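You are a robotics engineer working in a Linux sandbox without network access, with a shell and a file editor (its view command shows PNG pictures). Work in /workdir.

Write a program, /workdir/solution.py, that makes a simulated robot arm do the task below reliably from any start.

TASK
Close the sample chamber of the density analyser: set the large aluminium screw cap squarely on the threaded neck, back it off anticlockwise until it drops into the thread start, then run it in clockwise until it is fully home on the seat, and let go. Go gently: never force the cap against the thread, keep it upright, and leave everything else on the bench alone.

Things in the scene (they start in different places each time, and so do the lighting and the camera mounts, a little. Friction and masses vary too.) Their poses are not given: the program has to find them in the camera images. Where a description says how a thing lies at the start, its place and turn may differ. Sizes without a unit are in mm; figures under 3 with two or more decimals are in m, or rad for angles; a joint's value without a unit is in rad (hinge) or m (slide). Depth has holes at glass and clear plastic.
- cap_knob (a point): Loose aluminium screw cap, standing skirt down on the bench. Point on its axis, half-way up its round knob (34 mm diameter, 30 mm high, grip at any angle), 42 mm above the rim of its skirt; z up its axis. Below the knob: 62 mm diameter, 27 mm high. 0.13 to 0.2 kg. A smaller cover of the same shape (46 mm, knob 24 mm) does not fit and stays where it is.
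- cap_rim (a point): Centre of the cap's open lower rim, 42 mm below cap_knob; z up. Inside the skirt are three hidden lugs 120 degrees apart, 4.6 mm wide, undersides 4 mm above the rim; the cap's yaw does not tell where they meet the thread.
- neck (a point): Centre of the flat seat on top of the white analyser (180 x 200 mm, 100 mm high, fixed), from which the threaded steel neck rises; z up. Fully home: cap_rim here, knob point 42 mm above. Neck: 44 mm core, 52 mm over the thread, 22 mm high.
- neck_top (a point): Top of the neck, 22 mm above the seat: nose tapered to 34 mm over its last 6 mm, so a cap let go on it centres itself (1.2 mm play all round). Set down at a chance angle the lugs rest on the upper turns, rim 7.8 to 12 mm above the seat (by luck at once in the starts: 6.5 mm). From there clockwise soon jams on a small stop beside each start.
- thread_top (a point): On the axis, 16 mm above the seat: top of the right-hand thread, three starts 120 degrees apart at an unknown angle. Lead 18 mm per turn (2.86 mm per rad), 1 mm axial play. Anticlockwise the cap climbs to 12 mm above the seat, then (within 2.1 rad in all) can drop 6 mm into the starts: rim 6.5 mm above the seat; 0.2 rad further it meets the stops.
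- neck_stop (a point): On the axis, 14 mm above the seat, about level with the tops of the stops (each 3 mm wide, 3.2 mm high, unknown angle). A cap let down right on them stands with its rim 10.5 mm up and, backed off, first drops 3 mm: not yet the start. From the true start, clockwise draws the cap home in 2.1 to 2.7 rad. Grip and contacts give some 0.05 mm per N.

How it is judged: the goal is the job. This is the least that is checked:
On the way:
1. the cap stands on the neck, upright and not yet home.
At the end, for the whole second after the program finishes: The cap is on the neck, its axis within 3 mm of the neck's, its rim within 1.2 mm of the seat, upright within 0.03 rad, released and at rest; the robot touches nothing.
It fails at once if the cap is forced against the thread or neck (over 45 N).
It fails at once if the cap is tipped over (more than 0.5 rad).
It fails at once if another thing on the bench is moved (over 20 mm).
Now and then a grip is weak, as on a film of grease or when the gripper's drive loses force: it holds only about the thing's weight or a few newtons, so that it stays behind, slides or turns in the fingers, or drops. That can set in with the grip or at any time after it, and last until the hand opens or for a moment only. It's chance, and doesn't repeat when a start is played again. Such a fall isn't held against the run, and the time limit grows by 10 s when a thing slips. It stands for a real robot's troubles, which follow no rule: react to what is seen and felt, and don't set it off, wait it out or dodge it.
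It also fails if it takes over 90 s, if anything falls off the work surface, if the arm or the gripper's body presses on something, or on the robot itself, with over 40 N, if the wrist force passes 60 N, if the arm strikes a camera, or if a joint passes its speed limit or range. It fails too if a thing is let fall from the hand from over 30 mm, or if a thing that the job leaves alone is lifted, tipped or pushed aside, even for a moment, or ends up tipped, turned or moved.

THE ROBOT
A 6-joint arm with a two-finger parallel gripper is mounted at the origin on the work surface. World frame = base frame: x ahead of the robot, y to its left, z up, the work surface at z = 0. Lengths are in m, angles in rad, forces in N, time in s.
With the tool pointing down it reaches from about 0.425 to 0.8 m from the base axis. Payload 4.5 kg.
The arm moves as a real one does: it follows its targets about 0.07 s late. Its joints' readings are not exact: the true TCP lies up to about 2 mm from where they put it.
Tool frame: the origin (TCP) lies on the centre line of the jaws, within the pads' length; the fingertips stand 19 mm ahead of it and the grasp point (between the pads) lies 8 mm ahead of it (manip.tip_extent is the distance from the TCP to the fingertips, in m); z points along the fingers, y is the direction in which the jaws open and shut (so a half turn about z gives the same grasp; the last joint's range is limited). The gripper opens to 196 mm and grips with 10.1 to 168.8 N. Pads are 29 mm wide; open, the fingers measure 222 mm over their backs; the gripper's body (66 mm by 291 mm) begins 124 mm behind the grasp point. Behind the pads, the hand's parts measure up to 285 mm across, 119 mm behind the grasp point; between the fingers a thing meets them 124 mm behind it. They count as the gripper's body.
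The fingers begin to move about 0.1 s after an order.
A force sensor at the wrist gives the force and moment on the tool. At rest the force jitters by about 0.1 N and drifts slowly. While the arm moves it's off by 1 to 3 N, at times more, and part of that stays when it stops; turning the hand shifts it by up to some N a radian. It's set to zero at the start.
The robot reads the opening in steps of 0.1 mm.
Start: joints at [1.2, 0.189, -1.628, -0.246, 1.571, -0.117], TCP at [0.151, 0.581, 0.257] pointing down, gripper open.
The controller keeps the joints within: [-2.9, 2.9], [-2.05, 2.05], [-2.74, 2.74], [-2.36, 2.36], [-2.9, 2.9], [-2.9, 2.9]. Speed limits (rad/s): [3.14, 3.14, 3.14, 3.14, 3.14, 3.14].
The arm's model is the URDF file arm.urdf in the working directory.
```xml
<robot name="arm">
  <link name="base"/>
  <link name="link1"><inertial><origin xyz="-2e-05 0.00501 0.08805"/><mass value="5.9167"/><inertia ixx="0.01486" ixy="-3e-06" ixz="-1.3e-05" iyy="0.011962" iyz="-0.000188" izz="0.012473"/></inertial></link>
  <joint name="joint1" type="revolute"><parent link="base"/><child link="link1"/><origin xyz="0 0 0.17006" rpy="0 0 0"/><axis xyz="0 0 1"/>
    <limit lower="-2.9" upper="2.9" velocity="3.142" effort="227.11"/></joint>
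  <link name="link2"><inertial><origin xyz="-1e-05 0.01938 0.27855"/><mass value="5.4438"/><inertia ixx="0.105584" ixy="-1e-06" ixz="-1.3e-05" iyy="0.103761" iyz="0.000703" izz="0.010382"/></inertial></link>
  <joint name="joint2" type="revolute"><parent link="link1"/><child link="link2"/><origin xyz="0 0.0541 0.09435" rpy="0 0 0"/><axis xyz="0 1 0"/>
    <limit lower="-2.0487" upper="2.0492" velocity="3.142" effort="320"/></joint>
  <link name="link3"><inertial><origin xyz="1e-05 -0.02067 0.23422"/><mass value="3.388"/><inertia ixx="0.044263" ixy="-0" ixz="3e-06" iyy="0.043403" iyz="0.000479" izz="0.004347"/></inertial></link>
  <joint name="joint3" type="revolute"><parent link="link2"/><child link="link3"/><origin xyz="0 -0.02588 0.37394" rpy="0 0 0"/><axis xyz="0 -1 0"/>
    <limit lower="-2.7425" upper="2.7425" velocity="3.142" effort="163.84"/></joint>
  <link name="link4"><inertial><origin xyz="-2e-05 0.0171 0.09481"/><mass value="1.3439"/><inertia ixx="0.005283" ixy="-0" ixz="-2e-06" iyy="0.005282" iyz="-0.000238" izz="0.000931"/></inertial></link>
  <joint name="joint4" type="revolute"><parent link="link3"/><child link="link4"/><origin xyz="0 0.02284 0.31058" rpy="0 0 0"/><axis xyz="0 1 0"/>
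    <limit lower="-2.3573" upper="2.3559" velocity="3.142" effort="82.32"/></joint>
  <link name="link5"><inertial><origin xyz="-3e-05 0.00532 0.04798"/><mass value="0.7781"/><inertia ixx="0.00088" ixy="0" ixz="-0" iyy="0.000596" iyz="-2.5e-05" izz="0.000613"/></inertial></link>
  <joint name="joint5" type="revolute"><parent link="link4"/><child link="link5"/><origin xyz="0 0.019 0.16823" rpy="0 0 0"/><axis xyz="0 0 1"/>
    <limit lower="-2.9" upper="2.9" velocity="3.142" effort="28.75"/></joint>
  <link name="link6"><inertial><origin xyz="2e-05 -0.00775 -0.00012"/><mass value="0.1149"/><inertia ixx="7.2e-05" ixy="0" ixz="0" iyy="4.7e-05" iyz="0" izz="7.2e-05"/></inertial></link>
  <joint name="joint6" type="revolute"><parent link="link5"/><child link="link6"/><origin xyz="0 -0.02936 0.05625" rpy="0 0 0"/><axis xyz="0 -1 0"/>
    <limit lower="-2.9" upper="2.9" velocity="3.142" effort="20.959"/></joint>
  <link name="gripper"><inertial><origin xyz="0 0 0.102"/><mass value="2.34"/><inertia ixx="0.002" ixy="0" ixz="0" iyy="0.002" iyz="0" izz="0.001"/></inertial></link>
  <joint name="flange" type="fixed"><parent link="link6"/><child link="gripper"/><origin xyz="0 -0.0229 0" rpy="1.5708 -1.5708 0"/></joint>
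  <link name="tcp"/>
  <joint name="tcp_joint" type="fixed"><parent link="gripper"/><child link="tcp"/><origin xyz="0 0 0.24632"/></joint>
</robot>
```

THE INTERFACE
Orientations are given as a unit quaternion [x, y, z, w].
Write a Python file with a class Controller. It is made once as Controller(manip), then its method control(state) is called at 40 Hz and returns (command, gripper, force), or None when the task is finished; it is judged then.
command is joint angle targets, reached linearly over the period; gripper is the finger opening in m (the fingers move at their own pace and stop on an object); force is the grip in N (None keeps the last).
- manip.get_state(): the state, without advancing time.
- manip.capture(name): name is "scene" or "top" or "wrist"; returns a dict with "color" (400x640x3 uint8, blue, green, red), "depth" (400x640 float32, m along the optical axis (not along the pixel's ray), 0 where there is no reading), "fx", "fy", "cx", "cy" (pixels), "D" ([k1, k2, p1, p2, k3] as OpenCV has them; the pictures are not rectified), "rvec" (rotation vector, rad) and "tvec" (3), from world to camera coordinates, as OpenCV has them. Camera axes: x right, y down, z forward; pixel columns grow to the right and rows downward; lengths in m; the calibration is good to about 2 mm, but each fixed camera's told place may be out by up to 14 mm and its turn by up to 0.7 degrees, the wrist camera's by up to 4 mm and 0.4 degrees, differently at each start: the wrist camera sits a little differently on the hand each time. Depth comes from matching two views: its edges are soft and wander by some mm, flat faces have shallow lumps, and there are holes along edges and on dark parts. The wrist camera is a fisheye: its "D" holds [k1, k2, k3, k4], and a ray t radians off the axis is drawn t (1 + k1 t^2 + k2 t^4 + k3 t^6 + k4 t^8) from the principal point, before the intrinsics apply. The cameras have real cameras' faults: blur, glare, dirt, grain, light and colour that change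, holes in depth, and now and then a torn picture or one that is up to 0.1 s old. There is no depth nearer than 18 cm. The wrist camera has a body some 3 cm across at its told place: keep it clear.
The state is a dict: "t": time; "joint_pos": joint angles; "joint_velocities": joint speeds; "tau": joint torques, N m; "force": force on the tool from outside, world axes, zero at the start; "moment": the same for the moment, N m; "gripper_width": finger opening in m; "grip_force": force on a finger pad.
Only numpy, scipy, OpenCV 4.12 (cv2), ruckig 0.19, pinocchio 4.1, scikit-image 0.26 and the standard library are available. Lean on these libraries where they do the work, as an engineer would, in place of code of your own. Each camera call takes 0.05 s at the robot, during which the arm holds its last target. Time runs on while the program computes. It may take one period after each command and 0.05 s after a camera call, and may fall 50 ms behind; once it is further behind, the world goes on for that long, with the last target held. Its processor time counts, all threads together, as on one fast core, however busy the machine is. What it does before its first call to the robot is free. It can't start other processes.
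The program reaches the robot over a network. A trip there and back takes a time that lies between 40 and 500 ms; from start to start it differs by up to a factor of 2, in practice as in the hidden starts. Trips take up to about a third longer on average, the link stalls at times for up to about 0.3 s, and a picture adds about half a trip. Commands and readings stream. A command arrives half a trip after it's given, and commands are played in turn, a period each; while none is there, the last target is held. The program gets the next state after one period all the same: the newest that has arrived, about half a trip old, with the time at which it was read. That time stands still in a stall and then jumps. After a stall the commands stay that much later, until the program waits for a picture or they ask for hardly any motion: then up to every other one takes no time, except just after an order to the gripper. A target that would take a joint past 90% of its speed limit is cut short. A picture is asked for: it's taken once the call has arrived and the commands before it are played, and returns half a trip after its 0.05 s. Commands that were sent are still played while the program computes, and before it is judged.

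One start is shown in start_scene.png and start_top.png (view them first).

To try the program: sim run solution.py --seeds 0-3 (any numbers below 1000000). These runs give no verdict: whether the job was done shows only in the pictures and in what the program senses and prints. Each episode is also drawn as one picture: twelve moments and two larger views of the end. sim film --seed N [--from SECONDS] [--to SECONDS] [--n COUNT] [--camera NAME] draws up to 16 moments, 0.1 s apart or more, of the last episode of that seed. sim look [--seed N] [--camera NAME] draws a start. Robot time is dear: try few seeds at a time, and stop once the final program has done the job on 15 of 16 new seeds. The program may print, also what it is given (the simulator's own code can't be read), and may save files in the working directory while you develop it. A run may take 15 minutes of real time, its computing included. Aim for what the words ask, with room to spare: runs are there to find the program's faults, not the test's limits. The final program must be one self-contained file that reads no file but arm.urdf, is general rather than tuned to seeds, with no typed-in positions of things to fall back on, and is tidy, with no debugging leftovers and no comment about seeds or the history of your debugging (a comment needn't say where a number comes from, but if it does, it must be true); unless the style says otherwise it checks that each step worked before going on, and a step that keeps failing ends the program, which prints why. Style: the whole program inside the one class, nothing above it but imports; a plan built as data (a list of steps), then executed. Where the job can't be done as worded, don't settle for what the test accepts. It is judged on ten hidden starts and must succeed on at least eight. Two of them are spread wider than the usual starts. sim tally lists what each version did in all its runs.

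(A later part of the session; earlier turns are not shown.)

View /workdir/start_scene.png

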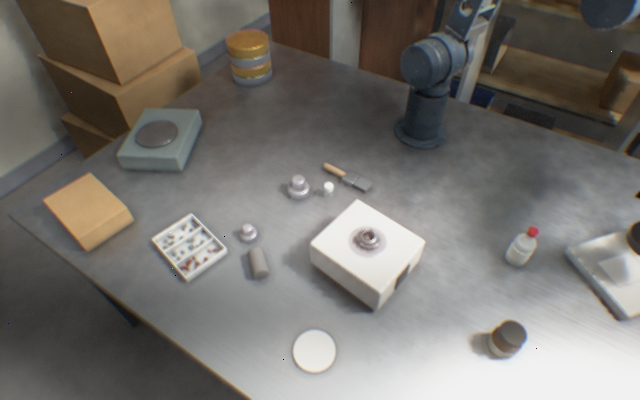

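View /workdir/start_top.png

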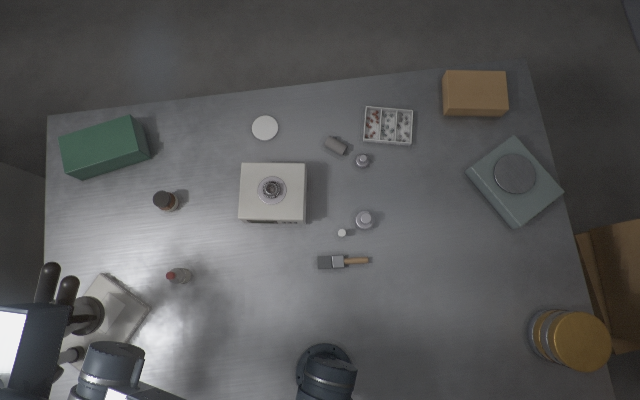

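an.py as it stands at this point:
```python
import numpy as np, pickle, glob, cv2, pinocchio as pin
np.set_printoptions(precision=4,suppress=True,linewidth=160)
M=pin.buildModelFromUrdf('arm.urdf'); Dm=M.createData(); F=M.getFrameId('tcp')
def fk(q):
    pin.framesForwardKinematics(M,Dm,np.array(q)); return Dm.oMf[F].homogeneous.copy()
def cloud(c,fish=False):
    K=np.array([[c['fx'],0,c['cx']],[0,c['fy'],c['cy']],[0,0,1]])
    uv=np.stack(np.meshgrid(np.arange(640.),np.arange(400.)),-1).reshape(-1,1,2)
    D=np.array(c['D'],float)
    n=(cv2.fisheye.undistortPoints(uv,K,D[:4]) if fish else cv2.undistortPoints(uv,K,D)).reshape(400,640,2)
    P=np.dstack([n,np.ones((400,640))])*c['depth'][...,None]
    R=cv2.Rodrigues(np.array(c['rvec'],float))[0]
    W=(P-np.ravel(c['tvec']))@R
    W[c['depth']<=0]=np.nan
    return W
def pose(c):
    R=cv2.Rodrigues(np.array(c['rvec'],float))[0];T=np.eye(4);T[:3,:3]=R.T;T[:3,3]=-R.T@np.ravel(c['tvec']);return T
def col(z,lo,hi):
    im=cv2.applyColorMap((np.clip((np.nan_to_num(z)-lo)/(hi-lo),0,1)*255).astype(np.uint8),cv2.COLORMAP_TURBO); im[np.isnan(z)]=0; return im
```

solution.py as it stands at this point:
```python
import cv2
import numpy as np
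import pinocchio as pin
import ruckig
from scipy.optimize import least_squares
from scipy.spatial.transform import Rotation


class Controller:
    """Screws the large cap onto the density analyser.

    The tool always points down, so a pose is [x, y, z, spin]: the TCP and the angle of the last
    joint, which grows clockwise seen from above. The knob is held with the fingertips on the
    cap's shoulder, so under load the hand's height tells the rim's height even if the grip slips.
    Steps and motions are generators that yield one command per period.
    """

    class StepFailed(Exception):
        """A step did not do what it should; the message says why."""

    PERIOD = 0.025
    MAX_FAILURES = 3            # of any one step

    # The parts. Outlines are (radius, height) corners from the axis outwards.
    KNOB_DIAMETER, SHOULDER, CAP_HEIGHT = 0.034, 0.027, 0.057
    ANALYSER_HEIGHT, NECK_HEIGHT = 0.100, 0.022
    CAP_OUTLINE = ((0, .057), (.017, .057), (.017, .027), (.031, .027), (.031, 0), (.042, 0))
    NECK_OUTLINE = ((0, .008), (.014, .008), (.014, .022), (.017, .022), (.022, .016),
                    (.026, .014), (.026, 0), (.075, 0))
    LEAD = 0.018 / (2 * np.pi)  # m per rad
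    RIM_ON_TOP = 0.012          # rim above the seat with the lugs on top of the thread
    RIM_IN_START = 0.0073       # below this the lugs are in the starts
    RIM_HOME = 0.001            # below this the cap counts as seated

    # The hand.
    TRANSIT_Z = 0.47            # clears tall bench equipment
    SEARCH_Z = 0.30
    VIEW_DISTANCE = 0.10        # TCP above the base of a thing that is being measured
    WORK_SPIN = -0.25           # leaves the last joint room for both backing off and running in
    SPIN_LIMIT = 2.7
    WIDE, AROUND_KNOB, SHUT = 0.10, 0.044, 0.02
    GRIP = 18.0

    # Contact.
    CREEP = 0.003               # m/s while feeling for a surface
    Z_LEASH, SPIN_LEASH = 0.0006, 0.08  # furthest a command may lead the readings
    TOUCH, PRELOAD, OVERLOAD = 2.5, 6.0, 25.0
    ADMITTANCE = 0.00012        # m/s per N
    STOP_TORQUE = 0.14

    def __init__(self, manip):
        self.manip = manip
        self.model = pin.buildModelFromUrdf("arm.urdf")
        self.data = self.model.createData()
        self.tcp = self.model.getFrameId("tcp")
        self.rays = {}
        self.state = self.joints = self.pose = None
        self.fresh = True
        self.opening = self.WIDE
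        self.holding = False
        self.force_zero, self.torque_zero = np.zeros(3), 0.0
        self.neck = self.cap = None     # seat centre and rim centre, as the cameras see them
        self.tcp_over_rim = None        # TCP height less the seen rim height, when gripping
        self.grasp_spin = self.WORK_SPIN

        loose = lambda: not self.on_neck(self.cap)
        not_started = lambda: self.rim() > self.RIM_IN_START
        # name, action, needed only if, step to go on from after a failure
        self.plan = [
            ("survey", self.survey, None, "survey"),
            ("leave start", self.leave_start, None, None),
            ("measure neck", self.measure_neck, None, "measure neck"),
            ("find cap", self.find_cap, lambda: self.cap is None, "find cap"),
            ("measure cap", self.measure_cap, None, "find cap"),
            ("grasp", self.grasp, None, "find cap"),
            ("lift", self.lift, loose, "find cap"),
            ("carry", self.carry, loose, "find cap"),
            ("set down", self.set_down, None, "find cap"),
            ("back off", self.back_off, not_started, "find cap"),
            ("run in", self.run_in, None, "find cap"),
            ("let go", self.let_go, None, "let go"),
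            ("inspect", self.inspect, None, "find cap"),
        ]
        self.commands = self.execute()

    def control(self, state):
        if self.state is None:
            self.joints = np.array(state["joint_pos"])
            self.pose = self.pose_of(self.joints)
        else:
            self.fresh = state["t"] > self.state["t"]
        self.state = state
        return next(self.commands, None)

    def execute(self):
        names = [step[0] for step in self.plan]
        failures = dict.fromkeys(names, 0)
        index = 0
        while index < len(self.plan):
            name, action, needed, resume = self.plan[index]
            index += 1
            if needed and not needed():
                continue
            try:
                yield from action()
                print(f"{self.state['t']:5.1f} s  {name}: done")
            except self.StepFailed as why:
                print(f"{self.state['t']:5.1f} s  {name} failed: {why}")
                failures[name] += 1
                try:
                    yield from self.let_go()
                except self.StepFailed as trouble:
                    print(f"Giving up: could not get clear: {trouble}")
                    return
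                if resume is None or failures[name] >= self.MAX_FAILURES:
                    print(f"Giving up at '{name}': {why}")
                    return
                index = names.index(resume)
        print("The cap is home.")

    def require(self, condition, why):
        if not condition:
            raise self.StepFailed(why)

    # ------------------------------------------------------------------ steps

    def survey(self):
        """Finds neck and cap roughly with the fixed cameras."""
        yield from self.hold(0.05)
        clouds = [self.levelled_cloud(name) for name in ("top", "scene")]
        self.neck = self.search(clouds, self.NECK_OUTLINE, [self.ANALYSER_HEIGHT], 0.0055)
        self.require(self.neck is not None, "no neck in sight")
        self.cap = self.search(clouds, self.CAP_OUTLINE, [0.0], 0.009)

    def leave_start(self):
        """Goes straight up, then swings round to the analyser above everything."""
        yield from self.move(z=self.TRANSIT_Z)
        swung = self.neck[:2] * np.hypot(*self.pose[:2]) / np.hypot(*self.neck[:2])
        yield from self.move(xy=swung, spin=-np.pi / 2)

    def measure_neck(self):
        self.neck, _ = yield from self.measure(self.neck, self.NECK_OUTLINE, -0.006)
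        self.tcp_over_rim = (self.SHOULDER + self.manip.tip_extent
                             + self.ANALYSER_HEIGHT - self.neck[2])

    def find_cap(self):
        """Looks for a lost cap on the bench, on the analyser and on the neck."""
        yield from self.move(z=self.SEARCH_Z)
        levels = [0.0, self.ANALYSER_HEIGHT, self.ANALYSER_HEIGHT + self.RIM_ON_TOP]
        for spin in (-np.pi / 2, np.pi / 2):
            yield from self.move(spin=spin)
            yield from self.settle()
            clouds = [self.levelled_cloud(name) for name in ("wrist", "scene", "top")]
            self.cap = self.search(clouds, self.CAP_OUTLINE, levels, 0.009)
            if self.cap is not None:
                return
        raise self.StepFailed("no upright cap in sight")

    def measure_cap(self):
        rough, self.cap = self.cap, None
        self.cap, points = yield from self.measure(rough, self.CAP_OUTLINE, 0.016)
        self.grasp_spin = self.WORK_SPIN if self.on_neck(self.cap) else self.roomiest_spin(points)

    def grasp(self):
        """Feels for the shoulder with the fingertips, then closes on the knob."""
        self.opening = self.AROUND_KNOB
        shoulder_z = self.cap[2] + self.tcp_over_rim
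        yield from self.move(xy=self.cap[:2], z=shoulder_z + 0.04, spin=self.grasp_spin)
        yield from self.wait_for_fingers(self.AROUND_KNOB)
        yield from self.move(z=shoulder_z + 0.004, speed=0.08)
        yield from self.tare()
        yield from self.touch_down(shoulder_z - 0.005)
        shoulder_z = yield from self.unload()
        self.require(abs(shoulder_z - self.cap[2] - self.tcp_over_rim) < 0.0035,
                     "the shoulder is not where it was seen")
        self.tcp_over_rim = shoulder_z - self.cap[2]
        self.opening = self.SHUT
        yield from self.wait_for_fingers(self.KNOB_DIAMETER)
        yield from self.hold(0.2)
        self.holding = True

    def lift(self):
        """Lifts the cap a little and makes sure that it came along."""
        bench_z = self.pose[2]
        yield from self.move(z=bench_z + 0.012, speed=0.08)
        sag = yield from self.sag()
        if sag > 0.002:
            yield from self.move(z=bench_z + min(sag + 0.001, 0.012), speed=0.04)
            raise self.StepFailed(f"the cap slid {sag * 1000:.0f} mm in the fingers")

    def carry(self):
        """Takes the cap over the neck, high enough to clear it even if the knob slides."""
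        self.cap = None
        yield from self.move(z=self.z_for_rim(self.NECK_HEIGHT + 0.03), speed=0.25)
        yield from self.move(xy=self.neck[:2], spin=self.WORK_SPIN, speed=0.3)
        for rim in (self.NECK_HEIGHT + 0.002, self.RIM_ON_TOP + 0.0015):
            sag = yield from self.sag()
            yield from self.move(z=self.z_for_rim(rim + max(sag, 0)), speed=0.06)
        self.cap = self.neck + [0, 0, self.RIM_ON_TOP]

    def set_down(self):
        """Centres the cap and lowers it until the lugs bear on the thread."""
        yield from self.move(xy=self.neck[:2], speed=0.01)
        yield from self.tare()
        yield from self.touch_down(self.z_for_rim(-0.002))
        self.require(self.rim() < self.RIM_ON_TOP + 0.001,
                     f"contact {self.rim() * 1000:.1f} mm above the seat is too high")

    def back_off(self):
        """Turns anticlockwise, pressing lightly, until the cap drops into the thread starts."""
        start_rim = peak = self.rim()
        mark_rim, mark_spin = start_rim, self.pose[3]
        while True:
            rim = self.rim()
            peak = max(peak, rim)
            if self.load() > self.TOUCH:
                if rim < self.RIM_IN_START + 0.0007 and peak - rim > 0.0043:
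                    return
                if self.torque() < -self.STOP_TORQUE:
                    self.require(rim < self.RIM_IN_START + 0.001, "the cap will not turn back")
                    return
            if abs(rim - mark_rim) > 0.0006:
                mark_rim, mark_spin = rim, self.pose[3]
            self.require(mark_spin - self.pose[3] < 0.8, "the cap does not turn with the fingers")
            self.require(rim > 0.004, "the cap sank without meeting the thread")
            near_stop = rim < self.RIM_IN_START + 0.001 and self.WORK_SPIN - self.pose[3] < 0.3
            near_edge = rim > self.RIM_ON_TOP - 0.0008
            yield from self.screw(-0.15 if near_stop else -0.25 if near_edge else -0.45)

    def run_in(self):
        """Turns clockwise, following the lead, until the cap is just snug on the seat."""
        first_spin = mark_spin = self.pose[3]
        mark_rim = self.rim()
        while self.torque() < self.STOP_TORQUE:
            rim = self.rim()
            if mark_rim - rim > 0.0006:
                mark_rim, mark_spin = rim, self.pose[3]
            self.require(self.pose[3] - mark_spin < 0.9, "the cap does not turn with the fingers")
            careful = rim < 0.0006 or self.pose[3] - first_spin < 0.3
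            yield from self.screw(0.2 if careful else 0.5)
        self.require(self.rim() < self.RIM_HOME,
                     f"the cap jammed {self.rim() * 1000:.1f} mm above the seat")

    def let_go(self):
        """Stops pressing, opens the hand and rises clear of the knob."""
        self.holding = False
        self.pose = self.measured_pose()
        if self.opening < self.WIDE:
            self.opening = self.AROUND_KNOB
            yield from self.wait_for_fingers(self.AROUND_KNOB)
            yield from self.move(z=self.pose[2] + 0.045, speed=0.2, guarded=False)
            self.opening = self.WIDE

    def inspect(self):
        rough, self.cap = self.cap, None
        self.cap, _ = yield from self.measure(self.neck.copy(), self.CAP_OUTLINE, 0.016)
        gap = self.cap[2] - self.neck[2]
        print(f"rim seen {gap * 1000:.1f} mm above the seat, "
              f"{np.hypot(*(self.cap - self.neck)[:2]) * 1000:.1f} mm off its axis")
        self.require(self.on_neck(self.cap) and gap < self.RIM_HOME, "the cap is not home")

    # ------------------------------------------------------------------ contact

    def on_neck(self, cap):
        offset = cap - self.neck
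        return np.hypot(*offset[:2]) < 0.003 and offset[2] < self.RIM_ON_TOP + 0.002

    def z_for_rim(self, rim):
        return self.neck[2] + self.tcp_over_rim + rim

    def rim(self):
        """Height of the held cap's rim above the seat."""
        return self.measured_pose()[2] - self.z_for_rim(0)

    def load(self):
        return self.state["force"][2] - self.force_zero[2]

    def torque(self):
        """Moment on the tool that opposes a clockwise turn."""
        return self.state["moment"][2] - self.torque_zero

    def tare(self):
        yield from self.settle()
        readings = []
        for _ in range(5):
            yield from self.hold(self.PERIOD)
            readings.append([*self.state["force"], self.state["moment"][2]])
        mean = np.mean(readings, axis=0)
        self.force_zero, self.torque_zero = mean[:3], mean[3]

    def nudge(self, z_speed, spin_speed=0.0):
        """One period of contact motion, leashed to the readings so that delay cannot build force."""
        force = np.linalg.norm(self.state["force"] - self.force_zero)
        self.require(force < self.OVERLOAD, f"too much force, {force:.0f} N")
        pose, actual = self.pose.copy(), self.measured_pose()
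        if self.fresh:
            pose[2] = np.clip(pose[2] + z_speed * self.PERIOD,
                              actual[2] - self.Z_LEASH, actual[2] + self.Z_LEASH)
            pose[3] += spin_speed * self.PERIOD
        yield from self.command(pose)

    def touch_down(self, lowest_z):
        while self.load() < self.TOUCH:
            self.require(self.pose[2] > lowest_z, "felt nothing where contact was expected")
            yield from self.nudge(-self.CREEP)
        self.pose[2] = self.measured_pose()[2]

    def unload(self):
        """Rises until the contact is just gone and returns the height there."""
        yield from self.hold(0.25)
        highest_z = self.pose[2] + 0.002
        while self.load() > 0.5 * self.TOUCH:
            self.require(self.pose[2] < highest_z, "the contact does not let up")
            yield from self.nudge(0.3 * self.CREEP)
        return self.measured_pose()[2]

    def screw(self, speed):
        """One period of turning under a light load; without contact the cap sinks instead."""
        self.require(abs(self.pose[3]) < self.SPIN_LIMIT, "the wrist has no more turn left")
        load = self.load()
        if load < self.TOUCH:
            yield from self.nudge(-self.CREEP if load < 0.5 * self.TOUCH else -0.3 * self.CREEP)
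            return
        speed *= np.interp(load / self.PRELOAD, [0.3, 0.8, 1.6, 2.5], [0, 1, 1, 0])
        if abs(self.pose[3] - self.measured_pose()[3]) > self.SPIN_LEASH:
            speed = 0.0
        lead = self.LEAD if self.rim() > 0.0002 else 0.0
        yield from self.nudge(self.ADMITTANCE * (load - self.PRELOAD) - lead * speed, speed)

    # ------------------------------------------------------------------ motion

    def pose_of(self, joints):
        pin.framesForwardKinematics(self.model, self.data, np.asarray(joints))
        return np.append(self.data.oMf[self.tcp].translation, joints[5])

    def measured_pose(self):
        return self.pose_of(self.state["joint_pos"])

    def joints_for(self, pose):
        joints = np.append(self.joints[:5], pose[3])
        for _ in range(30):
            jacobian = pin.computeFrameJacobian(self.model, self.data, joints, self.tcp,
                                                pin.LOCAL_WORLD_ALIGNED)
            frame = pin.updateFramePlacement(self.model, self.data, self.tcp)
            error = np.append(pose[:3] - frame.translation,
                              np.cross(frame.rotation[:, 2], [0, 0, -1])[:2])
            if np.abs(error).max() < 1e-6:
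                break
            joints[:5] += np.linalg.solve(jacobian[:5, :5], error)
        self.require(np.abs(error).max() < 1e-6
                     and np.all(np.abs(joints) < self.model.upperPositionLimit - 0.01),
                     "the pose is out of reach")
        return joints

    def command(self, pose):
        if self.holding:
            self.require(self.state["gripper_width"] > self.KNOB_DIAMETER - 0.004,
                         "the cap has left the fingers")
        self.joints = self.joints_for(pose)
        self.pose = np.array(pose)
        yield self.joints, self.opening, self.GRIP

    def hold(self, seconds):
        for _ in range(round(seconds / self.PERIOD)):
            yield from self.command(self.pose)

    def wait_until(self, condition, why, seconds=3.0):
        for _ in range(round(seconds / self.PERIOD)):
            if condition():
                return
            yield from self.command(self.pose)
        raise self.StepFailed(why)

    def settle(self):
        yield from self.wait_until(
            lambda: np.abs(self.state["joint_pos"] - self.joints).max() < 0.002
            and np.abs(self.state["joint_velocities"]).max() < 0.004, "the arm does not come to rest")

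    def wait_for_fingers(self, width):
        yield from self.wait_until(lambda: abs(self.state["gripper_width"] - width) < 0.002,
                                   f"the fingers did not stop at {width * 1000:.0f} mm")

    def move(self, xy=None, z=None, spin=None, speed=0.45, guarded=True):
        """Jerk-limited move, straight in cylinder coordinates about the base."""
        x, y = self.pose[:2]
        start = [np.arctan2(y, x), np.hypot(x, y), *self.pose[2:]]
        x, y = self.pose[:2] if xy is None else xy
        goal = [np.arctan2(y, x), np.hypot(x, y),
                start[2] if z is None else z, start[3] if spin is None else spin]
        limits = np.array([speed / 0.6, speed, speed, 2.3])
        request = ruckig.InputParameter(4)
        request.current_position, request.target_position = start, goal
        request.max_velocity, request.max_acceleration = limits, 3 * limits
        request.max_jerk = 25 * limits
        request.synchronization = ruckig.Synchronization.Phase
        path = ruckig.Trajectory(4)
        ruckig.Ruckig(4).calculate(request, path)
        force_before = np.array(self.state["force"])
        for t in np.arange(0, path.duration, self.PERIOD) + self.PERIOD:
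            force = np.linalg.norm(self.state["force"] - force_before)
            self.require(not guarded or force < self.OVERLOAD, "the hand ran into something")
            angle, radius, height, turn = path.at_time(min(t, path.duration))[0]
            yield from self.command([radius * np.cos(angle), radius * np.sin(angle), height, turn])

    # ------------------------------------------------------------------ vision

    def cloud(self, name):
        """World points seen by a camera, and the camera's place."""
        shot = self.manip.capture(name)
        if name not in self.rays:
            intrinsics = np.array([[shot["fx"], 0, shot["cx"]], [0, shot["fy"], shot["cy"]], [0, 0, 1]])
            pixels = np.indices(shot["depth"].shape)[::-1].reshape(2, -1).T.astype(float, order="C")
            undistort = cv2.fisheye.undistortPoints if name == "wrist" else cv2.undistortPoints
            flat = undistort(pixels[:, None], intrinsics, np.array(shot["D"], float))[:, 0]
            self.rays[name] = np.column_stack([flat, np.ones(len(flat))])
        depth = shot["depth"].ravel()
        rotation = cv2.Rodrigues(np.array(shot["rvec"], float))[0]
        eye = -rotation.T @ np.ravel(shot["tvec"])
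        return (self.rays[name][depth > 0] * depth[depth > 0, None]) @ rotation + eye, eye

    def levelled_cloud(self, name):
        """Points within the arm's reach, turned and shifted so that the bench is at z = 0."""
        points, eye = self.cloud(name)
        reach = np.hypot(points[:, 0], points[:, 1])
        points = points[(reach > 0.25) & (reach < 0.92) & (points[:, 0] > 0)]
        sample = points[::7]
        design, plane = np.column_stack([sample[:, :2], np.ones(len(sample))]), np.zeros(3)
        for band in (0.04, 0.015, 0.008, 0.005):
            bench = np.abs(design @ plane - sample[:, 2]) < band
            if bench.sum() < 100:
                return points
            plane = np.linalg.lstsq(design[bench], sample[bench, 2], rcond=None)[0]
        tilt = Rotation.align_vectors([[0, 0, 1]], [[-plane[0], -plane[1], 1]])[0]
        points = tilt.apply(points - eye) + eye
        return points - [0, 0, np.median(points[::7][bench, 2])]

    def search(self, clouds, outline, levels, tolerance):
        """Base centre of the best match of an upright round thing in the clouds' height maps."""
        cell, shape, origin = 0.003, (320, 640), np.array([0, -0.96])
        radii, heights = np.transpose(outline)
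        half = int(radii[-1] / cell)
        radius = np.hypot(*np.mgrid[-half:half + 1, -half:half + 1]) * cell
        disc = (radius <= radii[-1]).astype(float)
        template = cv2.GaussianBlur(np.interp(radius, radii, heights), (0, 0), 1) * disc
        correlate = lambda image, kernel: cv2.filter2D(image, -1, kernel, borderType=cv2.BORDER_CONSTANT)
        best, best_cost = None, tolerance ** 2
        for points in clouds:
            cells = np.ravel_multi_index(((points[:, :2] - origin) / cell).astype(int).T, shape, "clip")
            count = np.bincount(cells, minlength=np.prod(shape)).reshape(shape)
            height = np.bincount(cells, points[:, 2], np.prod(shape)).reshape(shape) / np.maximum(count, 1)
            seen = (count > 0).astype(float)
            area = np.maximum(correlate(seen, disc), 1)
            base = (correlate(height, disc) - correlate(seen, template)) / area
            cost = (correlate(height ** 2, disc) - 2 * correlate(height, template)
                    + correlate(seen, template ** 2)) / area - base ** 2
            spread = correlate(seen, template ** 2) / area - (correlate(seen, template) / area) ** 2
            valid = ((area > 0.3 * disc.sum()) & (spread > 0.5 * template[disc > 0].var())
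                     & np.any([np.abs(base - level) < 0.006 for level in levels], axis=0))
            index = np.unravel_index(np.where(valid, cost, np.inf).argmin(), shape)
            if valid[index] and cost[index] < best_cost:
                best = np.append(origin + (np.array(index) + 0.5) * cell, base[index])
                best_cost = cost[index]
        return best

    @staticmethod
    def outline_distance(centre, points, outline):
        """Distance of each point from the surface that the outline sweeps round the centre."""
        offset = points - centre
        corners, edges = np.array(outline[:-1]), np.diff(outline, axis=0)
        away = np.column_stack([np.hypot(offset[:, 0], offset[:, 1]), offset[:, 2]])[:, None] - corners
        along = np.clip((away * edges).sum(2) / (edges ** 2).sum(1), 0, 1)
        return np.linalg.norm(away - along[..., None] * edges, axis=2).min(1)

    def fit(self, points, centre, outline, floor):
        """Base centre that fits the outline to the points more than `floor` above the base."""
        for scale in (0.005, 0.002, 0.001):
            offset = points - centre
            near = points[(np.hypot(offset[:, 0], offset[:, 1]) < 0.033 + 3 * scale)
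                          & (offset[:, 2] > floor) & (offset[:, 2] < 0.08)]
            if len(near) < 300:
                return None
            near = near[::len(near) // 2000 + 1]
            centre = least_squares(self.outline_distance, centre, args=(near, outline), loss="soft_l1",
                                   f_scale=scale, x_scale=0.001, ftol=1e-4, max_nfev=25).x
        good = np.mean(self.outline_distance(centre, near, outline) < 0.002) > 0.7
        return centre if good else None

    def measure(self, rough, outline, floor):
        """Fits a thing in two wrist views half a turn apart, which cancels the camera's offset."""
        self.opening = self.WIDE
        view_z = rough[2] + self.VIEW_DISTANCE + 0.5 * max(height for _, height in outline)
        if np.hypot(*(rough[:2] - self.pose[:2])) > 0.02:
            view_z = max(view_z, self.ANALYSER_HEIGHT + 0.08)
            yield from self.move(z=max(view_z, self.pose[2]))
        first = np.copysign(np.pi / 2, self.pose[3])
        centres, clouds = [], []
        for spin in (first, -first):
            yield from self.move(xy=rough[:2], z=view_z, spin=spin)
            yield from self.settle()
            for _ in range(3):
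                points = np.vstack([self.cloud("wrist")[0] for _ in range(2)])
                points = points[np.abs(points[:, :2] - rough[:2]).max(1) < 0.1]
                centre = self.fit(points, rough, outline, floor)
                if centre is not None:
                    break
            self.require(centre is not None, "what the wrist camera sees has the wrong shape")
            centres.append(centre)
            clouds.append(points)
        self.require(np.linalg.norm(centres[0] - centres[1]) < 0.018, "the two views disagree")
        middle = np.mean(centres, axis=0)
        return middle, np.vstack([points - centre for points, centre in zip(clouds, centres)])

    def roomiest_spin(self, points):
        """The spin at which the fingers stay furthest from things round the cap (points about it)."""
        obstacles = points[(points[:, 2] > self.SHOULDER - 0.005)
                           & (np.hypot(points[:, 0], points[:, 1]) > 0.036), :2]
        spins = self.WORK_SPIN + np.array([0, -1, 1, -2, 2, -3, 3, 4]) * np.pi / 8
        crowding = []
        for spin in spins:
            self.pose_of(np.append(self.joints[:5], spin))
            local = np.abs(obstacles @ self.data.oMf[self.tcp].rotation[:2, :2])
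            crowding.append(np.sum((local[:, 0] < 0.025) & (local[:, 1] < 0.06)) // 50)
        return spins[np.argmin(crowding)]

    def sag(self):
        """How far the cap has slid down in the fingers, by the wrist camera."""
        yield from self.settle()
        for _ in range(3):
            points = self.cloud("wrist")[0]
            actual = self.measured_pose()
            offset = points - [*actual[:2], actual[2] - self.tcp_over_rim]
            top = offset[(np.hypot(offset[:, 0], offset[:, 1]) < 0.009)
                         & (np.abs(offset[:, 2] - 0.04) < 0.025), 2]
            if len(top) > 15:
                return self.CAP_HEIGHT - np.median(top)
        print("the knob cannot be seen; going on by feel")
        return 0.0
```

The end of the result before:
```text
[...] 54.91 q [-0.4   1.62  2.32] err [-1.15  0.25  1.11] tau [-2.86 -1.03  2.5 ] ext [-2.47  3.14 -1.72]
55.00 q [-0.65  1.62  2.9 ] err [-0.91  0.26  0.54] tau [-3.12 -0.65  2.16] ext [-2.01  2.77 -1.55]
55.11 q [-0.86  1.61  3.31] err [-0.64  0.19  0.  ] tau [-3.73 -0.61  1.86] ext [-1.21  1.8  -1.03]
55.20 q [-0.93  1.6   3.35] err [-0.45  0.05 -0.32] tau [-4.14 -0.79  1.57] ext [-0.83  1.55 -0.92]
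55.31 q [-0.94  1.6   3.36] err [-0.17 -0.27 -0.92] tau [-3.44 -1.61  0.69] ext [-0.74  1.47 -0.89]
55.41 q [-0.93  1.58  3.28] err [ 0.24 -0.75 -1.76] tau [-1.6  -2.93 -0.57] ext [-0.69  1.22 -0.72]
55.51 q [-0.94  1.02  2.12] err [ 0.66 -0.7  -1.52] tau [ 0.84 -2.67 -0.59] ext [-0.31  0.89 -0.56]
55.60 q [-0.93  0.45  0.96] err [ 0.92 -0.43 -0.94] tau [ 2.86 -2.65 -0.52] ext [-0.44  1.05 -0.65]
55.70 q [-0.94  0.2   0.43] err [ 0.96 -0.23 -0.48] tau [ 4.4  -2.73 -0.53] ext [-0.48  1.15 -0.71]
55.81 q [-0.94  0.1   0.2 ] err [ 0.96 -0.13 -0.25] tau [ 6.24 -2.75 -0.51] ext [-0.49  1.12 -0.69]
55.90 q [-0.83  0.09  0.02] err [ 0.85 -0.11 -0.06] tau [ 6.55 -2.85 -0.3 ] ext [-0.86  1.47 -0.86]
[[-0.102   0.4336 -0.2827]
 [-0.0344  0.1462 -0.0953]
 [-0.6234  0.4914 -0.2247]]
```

```bash
cd /workdir; cat > a8.py <<'E'
from an import *
for f in sorted(glob.glob('data/[vr]_*')):
    log,pics=pickle.load(open(f,'rb'));print(f);last=None
    for p in pics:
        s=p[2]
        if p[0]=='wrist' and s['t']!=last and s['t']<14: last=s['t'];print('  %.2f'%s['joint_pos'][5],s['force'].round(1),s['moment'].round(3))
E
python3 a8.py
python3 - <<'E'
import re
s=open('solution.py').read()
def sub(a,b,new):
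    global s
    i=s.index(a);j=s.index(b,i);s=s[:i]+new+s[j:]
def rep(a,b):
    global s
    assert s.count(a)==1,a;s=s.replace(a,b)
rep('''    MAX_FAILURES = 3            # of any one step
''','''    MAX_FAILURES = 4            # of any one step
    STEP_TIME = 20.0
''')
sub('    Z_LEASH, SPIN','    def __init__','''    Z_LEASH, SPIN_LEASH = 0.0016, 0.09  # furthest a command may lead the readings
    TOUCH, PRELOAD, OVERLOAD = 2.0, 5.5, 25.0
    ADMITTANCE = 0.0002         # m/s per N
    STOP_TORQUE = 0.07          # beyond what friction under the load explains
    FRICTION_ARM = 0.022        # most friction torque per N of load

''')
sub('        self.holding = False\n        self.force_zero','    def control','''        self.holding = self.placed = False  # the cap is in the hand; it is on the neck
        self.deadline = np.inf
        self.force_zero, self.torque_zero = np.zeros(3), 0.0
        self.neck = self.cap = None         # seat centre and rim centre, as the cameras see them
        self.tcp_over_rim = None            # TCP height less the seen rim height, when gripping
        self.grasp_spin = self.WORK_SPIN

        always = lambda: True
        empty = lambda: not self.holding
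        lost = lambda: not self.holding and self.cap is None
        loose = lambda: not self.placed
        grounded = lambda: not self.placed and self.cap is not None
        above_start = lambda: self.rim() > self.RIM_IN_START
        self.plan = [
            # name, action, needed if, and after a failure: what to do, where to go on
            ("survey", self.survey, always, None, "survey"),
            ("leave start", self.leave_start, always, None, None),
            ("measure neck", self.measure_neck, always, None, "measure neck"),
            ("find cap", self.find_cap, lost, None, "find cap"),
            ("measure cap", self.measure_cap, empty, None, "find cap"),
            ("grasp", self.grasp, empty, self.let_go, "find cap"),
            ("lift", self.lift, grounded, self.let_go, "find cap"),
            ("carry", self.carry, loose, None, "find cap"),
            ("regrip", self.regrip, empty, self.let_go, "find cap"),
            ("set down", self.set_down, always, self.let_go, "find cap"),
            ("back off", self.back_off, above_start, self.open_hand, "regrip"),
            ("run in", self.run_in, always, self.open_hand, "regrip"),
            ("let go", self.let_go, always, None, "let go"),
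            ("inspect", self.inspect, always, None, "find cap"),
        ]
        self.commands = self.execute()

''')
sub('            name, action, needed, resume','    def require','''            name, action, needed, recovery, resume = self.plan[index]
            index += 1
            if not needed() or (yield from self.attempt(name, action)):
                continue
            failures[name] += 1
            recovered = recovery is None or (yield from self.attempt("get clear", recovery))
            if not recovered or resume is None or failures[name] >= self.MAX_FAILURES:
                print(f"Giving up: '{name}' failed {failures[name]} time(s), for the reasons above.")
                return
            index = names.index(resume)
        print("The cap is home.")

    def attempt(self, name, action):
        self.deadline = self.state["t"] + self.STEP_TIME
        try:
            yield from action()
        except self.StepFailed as why:
            print(f"{self.state['t']:5.1f} s  {name} failed: {why}")
            return False
        print(f"{self.state['t']:5.1f} s  {name}: done")
        return True

''')
sub('    def find_cap','    def on_neck','''    def find_cap(self):
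        """Looks for a lost cap on the bench, on the analyser and on the neck."""
        self.opening = self.AROUND_KNOB
        yield from self.move(z=self.SEARCH_Z)
        self.opening = self.WIDE
        levels = [0.0, self.ANALYSER_HEIGHT, self.ANALYSER_HEIGHT + self.RIM_ON_TOP]
        for spin in (-np.pi / 2, np.pi / 2):
            yield from self.move(spin=spin)
            yield from self.settle()
            clouds = [self.levelled_cloud(name) for name in ("wrist", "scene", "top")]
            self.cap = self.search(clouds, self.CAP_OUTLINE, levels, 0.009)
            if self.cap is not None:
                return
        raise self.StepFailed("no upright cap in sight")

    def measure_cap(self):
        rough, self.cap = self.cap, None
        self.cap, points = yield from self.measure(rough, self.CAP_OUTLINE, 0.016)
        self.placed = self.on_neck(self.cap)
        self.grasp_spin = self.WORK_SPIN if self.placed else self.roomiest_spin(points)

    def grasp(self):
        self.opening = self.AROUND_KNOB
        expected_z = self.cap[2] + self.tcp_over_rim
        yield from self.move(xy=self.cap[:2], z=expected_z + 0.04, spin=self.grasp_spin)
        yield from self.wait_for_fingers(self.AROUND_KNOB)
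        yield from self.move(z=expected_z + 0.0035, speed=0.1)
        shoulder_z = yield from self.take_knob(expected_z - 0.005)
        self.tcp_over_rim = shoulder_z - self.cap[2]

    def lift(self):
        """Lifts the cap a little and makes sure that it came along."""
        rest_z, height = self.pose[2], 0.012
        yield from self.move(z=rest_z + height, speed=0.08)
        sag = yield from self.sag()
        if sag > self.MAX_SAG or not self.grip_is_firm():
            yield from self.move(z=rest_z + np.clip(sag + 0.001, 0.001, height), speed=0.04)
            raise self.StepFailed(f"weak grip, the cap slid {sag * 1000:.0f} mm")

    def carry(self):
        """Takes the cap over the neck, high enough to clear it even if the knob slides."""
        self.cap = None
        yield from self.move(z=self.z_for_rim(self.NECK_HEIGHT + 0.03), speed=0.3)
        yield from self.move(xy=self.neck[:2], spin=self.WORK_SPIN, speed=0.35)
        for rim in (self.NECK_HEIGHT + 0.002, self.RIM_ON_TOP + 0.0015):
            sag = yield from self.sag()
            yield from self.move(z=self.z_for_rim(rim + max(sag, 0)), speed=0.08)
        self.cap, self.placed = self.neck + [0, 0, self.RIM_ON_TOP], True

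    def regrip(self):
        """Takes a fresh hold of the cap on the neck, first centring it with a pinch at right angles."""
        across = self.WORK_SPIN + np.copysign(np.pi / 2, self.pose[3] - self.WORK_SPIN)
        yield from self.move(z=self.pose[2] + 0.002, speed=0.05)
        yield from self.move(xy=self.neck[:2], spin=across)
        yield from self.settle()
        self.opening = self.SHUT
        yield from self.wait_for_fingers(self.KNOB_DIAMETER)
        yield from self.hold(0.1)
        self.opening = self.AROUND_KNOB
        yield from self.wait_for_fingers(self.AROUND_KNOB)
        yield from self.move(spin=self.WORK_SPIN)
        yield from self.take_knob(self.z_for_rim(-0.003))

    def set_down(self):
        """Centres the cap and lowers it until the lugs bear on the thread."""
        if self.load() < self.TOUCH or np.hypot(*(self.pose - self.neck_pose())[:2]) > 0:
            yield from self.move(xy=self.neck[:2], speed=0.01)
        yield from self.touch_down(self.z_for_rim(-0.003))
        sag = yield from self.sag()
        self.require(sag < self.MAX_SAG, f"the cap has slid {sag * 1000:.0f} mm in the fingers")
        self.require(self.rim() < self.RIM_ON_TOP + 0.0012,
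                     f"contact {self.rim() * 1000:.1f} mm above the seat is too high")

    def back_off(self):
        """Turns anticlockwise, pressing lightly, until the cap drops into the thread starts."""
        peak = mark_rim = self.rim()
        mark_spin = self.pose[3]
        while True:
            rim = self.rim()
            peak = max(peak, rim)
            low = rim < self.RIM_IN_START + 0.001
            if low and peak - rim > 0.0043 and self.load() > self.TOUCH:
                return
            if self.blocked(-1):
                self.require(low, "the cap will not turn back")
                return
            if abs(rim - mark_rim) > 0.0005:
                mark_rim, mark_spin = rim, self.pose[3]
            self.require(mark_spin - self.pose[3] < 0.8, "the cap does not turn with the fingers")
            self.require(rim > 0.004, "the cap sank without meeting the thread")
            near_stop = low and self.WORK_SPIN - self.pose[3] < 0.3
            near_edge = rim > self.RIM_ON_TOP - 0.0008
            yield from self.screw(-0.15 if near_stop else -0.25 if near_edge else -0.45)

    def run_in(self):
        """Turns clockwise, following the lead, until the cap is just snug on the seat."""
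        first_spin = mark_spin = self.pose[3]
        mark_rim = self.rim()
        while not self.blocked(+1):
            rim = self.rim()
            if mark_rim - rim > 0.0005:
                mark_rim, mark_spin = rim, self.pose[3]
            self.require(self.pose[3] - mark_spin < 0.9, "the cap does not turn with the fingers")
            careful = rim < 0.0005 or self.pose[3] - first_spin < 0.3
            yield from self.screw(0.2 if careful else 0.5)
        self.require(self.rim() < self.RIM_HOME,
                     f"the cap jammed {self.rim() * 1000:.1f} mm above the seat")

    def open_hand(self):
        """Stops pressing and turning, and frees the knob."""
        self.holding = False
        self.pose = self.measured_pose() + [0, 0, 0.0005, 0]
        self.opening = self.AROUND_KNOB
        yield from self.wait_for_fingers(self.AROUND_KNOB)

    def let_go(self):
        yield from self.open_hand()
        yield from self.move(z=self.pose[2] + 0.045, speed=0.2)

    def inspect(self):
        self.cap = None
        self.cap, _ = yield from self.measure(self.neck, self.CAP_OUTLINE, 0.016)
        offset = self.cap - self.neck
        print(f"rim seen {offset[2] * 1000:.1f} mm above the seat, "
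              f"{np.hypot(*offset[:2]) * 1000:.1f} mm off its axis")
        self.require(self.on_neck(self.cap) and offset[2] < self.RIM_HOME, "the cap is not home")

    # ------------------------------------------------------------------ contact

''')
rep('''        if self.load() < self.TOUCH or np.hypot(*(self.pose - self.neck_pose())[:2]) > 0:
            yield from self.move(xy=self.neck[:2], speed=0.01)
''','''        yield from self.move(xy=self.neck[:2], speed=0.01)
''')
rep('''        self.cap, self.placed = self.neck + [0, 0, self.RIM_ON_TOP], True
''','''        yield from self.tare()
        self.cap, self.placed = self.neck + [0, 0, self.RIM_ON_TOP], True
''')
rep("    GRIP = 18.0\n","    GRIP = 20.0\n    MAX_SAG = 0.002             # of the knob in the fingers\n")
sub('    def torque(self)','    def tare','''    def blocked(self, direction):
        """Whether a turn (+1 clockwise) meets more torque than friction under the load explains."""
        torque = direction * (self.state["moment"][2] - self.torque_zero)
        return torque > self.STOP_TORQUE + self.FRICTION_ARM * max(self.load(), self.TOUCH)

    def grip_is_firm(self):
        return self.state["grip_force"] > 0.4 * self.GRIP

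''')
sub('    def touch_down','    # ------------------------------------------------------------------ motion','''    def touch_down(self, lowest_z):
        while self.load() < self.TOUCH:
            self.require(self.pose[2] > lowest_z, "felt nothing where contact was expected")
            yield from self.nudge(-self.CREEP)
        self.pose[2] = self.measured_pose()[2]

    def take_knob(self, lowest_z):
        """Feels for the shoulder with the fingertips and closes there; returns that height."""
        yield from self.tare()
        yield from self.touch_down(lowest_z)
        shoulder_z = self.pose[2]
        self.pose[2] += 0.0002
        self.opening = self.SHUT
        yield from self.wait_for_fingers(self.KNOB_DIAMETER)
        yield from self.hold(0.15)
        self.holding = True
        return shoulder_z

    def screw(self, speed):
        """One period of turning under a light load; without contact the cap sinks instead."""
        self.require(self.grip_is_firm(), "the grip has gone weak")
        self.require(abs(self.pose[3]) < self.SPIN_LIMIT, "the wrist has no more turn left")
        load = self.load()
        speed *= np.interp(load, [self.TOUCH, 0.7 * self.PRELOAD, 2 * self.PRELOAD, 3 * self.PRELOAD],
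                           [0, 1, 1, 0])
        if abs(self.pose[3] - self.measured_pose()[3]) > self.SPIN_LEASH:
            speed = 0.0
        follow = -self.LEAD * speed if self.rim() > 0.0002 else 0.0
        sink = np.interp(load, [0.4 * self.TOUCH, self.TOUCH], [0.7 * self.CREEP, 0])
        yield from self.nudge(follow - sink + self.ADMITTANCE * (load - self.PRELOAD), speed)

''')
sub('        if self.holding:\n            self.require(self.state["gripper_width"]','        self.joints = self.joints_for','''        self.require(self.state["t"] < self.deadline, "it takes too long")
        if self.holding and self.state["gripper_width"] < self.KNOB_DIAMETER - 0.004:
            self.holding = False
            raise self.StepFailed("the cap has left the fingers")
''')
rep('.max() < 0.002\n','.max() < 0.004\n')
rep(', speed=0.45, guarded=True',', speed=0.45')
rep('not guarded or ','')
open('solution.py','w').write(s)
E
cat solution.py devtail.py > dev.py; sim run dev.py --seeds 0-2; python3 plot.py 3
```

View /workdir/pics/a.png

```text
data/r_1799224350727716500.pkl
  -1.57 [ 0.3  1.3 -0.1] [ 0.013 -0.026 -0.016]
  1.57 [-2.7  2.4  0.2] [ 0.018  0.002 -0.042]
  1.57 [-1.1  3.6 -0.4] [ 0.015 -0.002 -0.064]
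  -1.57 [-0.6 -0.5  0. ] [-0.001 -0.028  0.004]
data/v_1799224156000812791.pkl
  -1.57 [ 0.7  0.7 -0.2] [ 0.009 -0.014 -0.013]
  -0.00 [-2.   0.4  0.1] [0.006 0.002 0.003]
  1.57 [-2.7  2.2  0.3] [ 0.003  0.005 -0.039]
  -1.57 [-0.8 -0.1 -0.4] [ 0.009 -0.038  0.   ]
  -0.00 [-2.8  1.7 -0. ] [-0.002 -0.007 -0.028]
data/v_1799224156340134483.pkl
  -1.57 [ 0.   0.  -0.1] [ 0.013 -0.019  0.005]
  -0.00 [-0.5 -0.7  0.1] [ 0.013 -0.017 -0.013]
  1.57 [-1.3 -0.  -0. ] [ 0.004 -0.039 -0.002]
  -1.57 [ 0.1 -0.2 -0.1] [ 0.005 -0.026 -0.02 ]
  -0.00 [-1.5 -0.6  0.1] [ 0.008 -0.029 -0.02 ]
data/v_1799224156393722472.pkl
  -1.57 [-0.9 -0.2 -0.1] [0.012 0.015 0.004]
  -0.00 [ 1.9 -2.6 -0. ] [-0.078 -0.081 -0.024]
  1.57 [-0.7 -5.6  0.1] [-0.186  0.01  -0.056]
  -1.57 [ 1.3 -0.4 -0.3] [-0.015 -0.073 -0.012]
  -0.00 [ 1.5 -3.7  0.1] [-0.134 -0.07  -0.038]
seed 0: ran (50.43 s, 0.43 s of it while the program computed)
  peaks (forces smoothed over 0.04 s; joint_speed as a share of its limit): {'wrist_N': 10.85, 'joint_speed': 0.73}
  printed:
    data/r_1799224788209912791.pkl
      0.0 s  survey: done
      3.7 s  leave start: done
      7.3 s  measure neck: done
     11.5 s  measure cap: done
     15.3 s  grasp: done
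       sag -0.2
     16.0 s  lift: done
       sag -0.1
       sag 3.1
     20.8 s  carry: done
       sag 3.0
     21.9 s  set down failed: the cap has slid 3 mm in the fingers
     23.1 s  get clear: done
     27.1 s  measure cap: done
     32.2 s  grasp: done
       sag -0.2
     32.7 s  set down: done
     36.3 s  back off: done
     44.5 s  run in: done
     45.5 s  let go: done
    rim seen -0.3 mm above the seat, 0.5 mm off its axis
     48.8 s  inspect: done
    The cap is home.
    neck [0.55776175 0.03834679 0.10298108] tor 0.04409557218312643
seed 1: ran (42.8 s, 0.44 s of it while the program computed)
  peaks (forces smoothed over 0.04 s; joint_speed as a share of its limit): {'wrist_N': 12.94, 'joint_speed': 0.73}
  printed:
    data/r_1799224788210325492.pkl
      0.0 s  survey: done
      3.2 s  leave start: done
      6.7 s  measure neck: done
     11.4 s  measure cap: done
     15.1 s  grasp: done
       sag 0.5
     15.9 s  lift: done
       sag 0.5
       sag 0.5
     21.5 s  carry: done
       sag 0.5
     23.3 s  set down: done
     29.0 s  back off: done
     37.0 s  run in: done
     38.0 s  let go: done
    rim seen -0.4 mm above the seat, 0.9 mm off its axis
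     41.1 s  inspect: done
    The cap is home.
    neck [0.56824101 0.26555357 0.10345821] tor 0.04348620392228226
seed 2: ran (39.58 s, 0.42 s of it while the program computed)
  peaks (forces smoothed over 0.04 s; joint_speed as a share of its limit): {'wrist_N': 8.8, 'joint_speed': 0.73}
  printed:
    data/r_1799224788209908891.pkl
      0.0 s  survey: done
      3.7 s  leave start: done
      7.2 s  measure neck: done
     11.1 s  measure cap: done
     14.8 s  grasp: done
       sag 0.3
     15.5 s  lift: done
       sag 0.4
       sag 0.4
     20.2 s  carry: done
       sag 0.2
     21.2 s  set down: done
     24.6 s  back off: done
     33.5 s  run in: done
     34.5 s  let go: done
    rim seen -0.3 mm above the seat, 0.6 mm off its axis
     37.8 s  inspect: done
    The cap is home.
    neck [0.60842929 0.07234535 0.1017574 ] tor 0.045319137119084606
seed 0 drawn, picture: /workdir/pics/film_12_0.png
seed 1 drawn, picture: /workdir/pics/film_12_1.png
seed 2 drawn, picture: /workdir/pics/film_12_2.png
3 run
```

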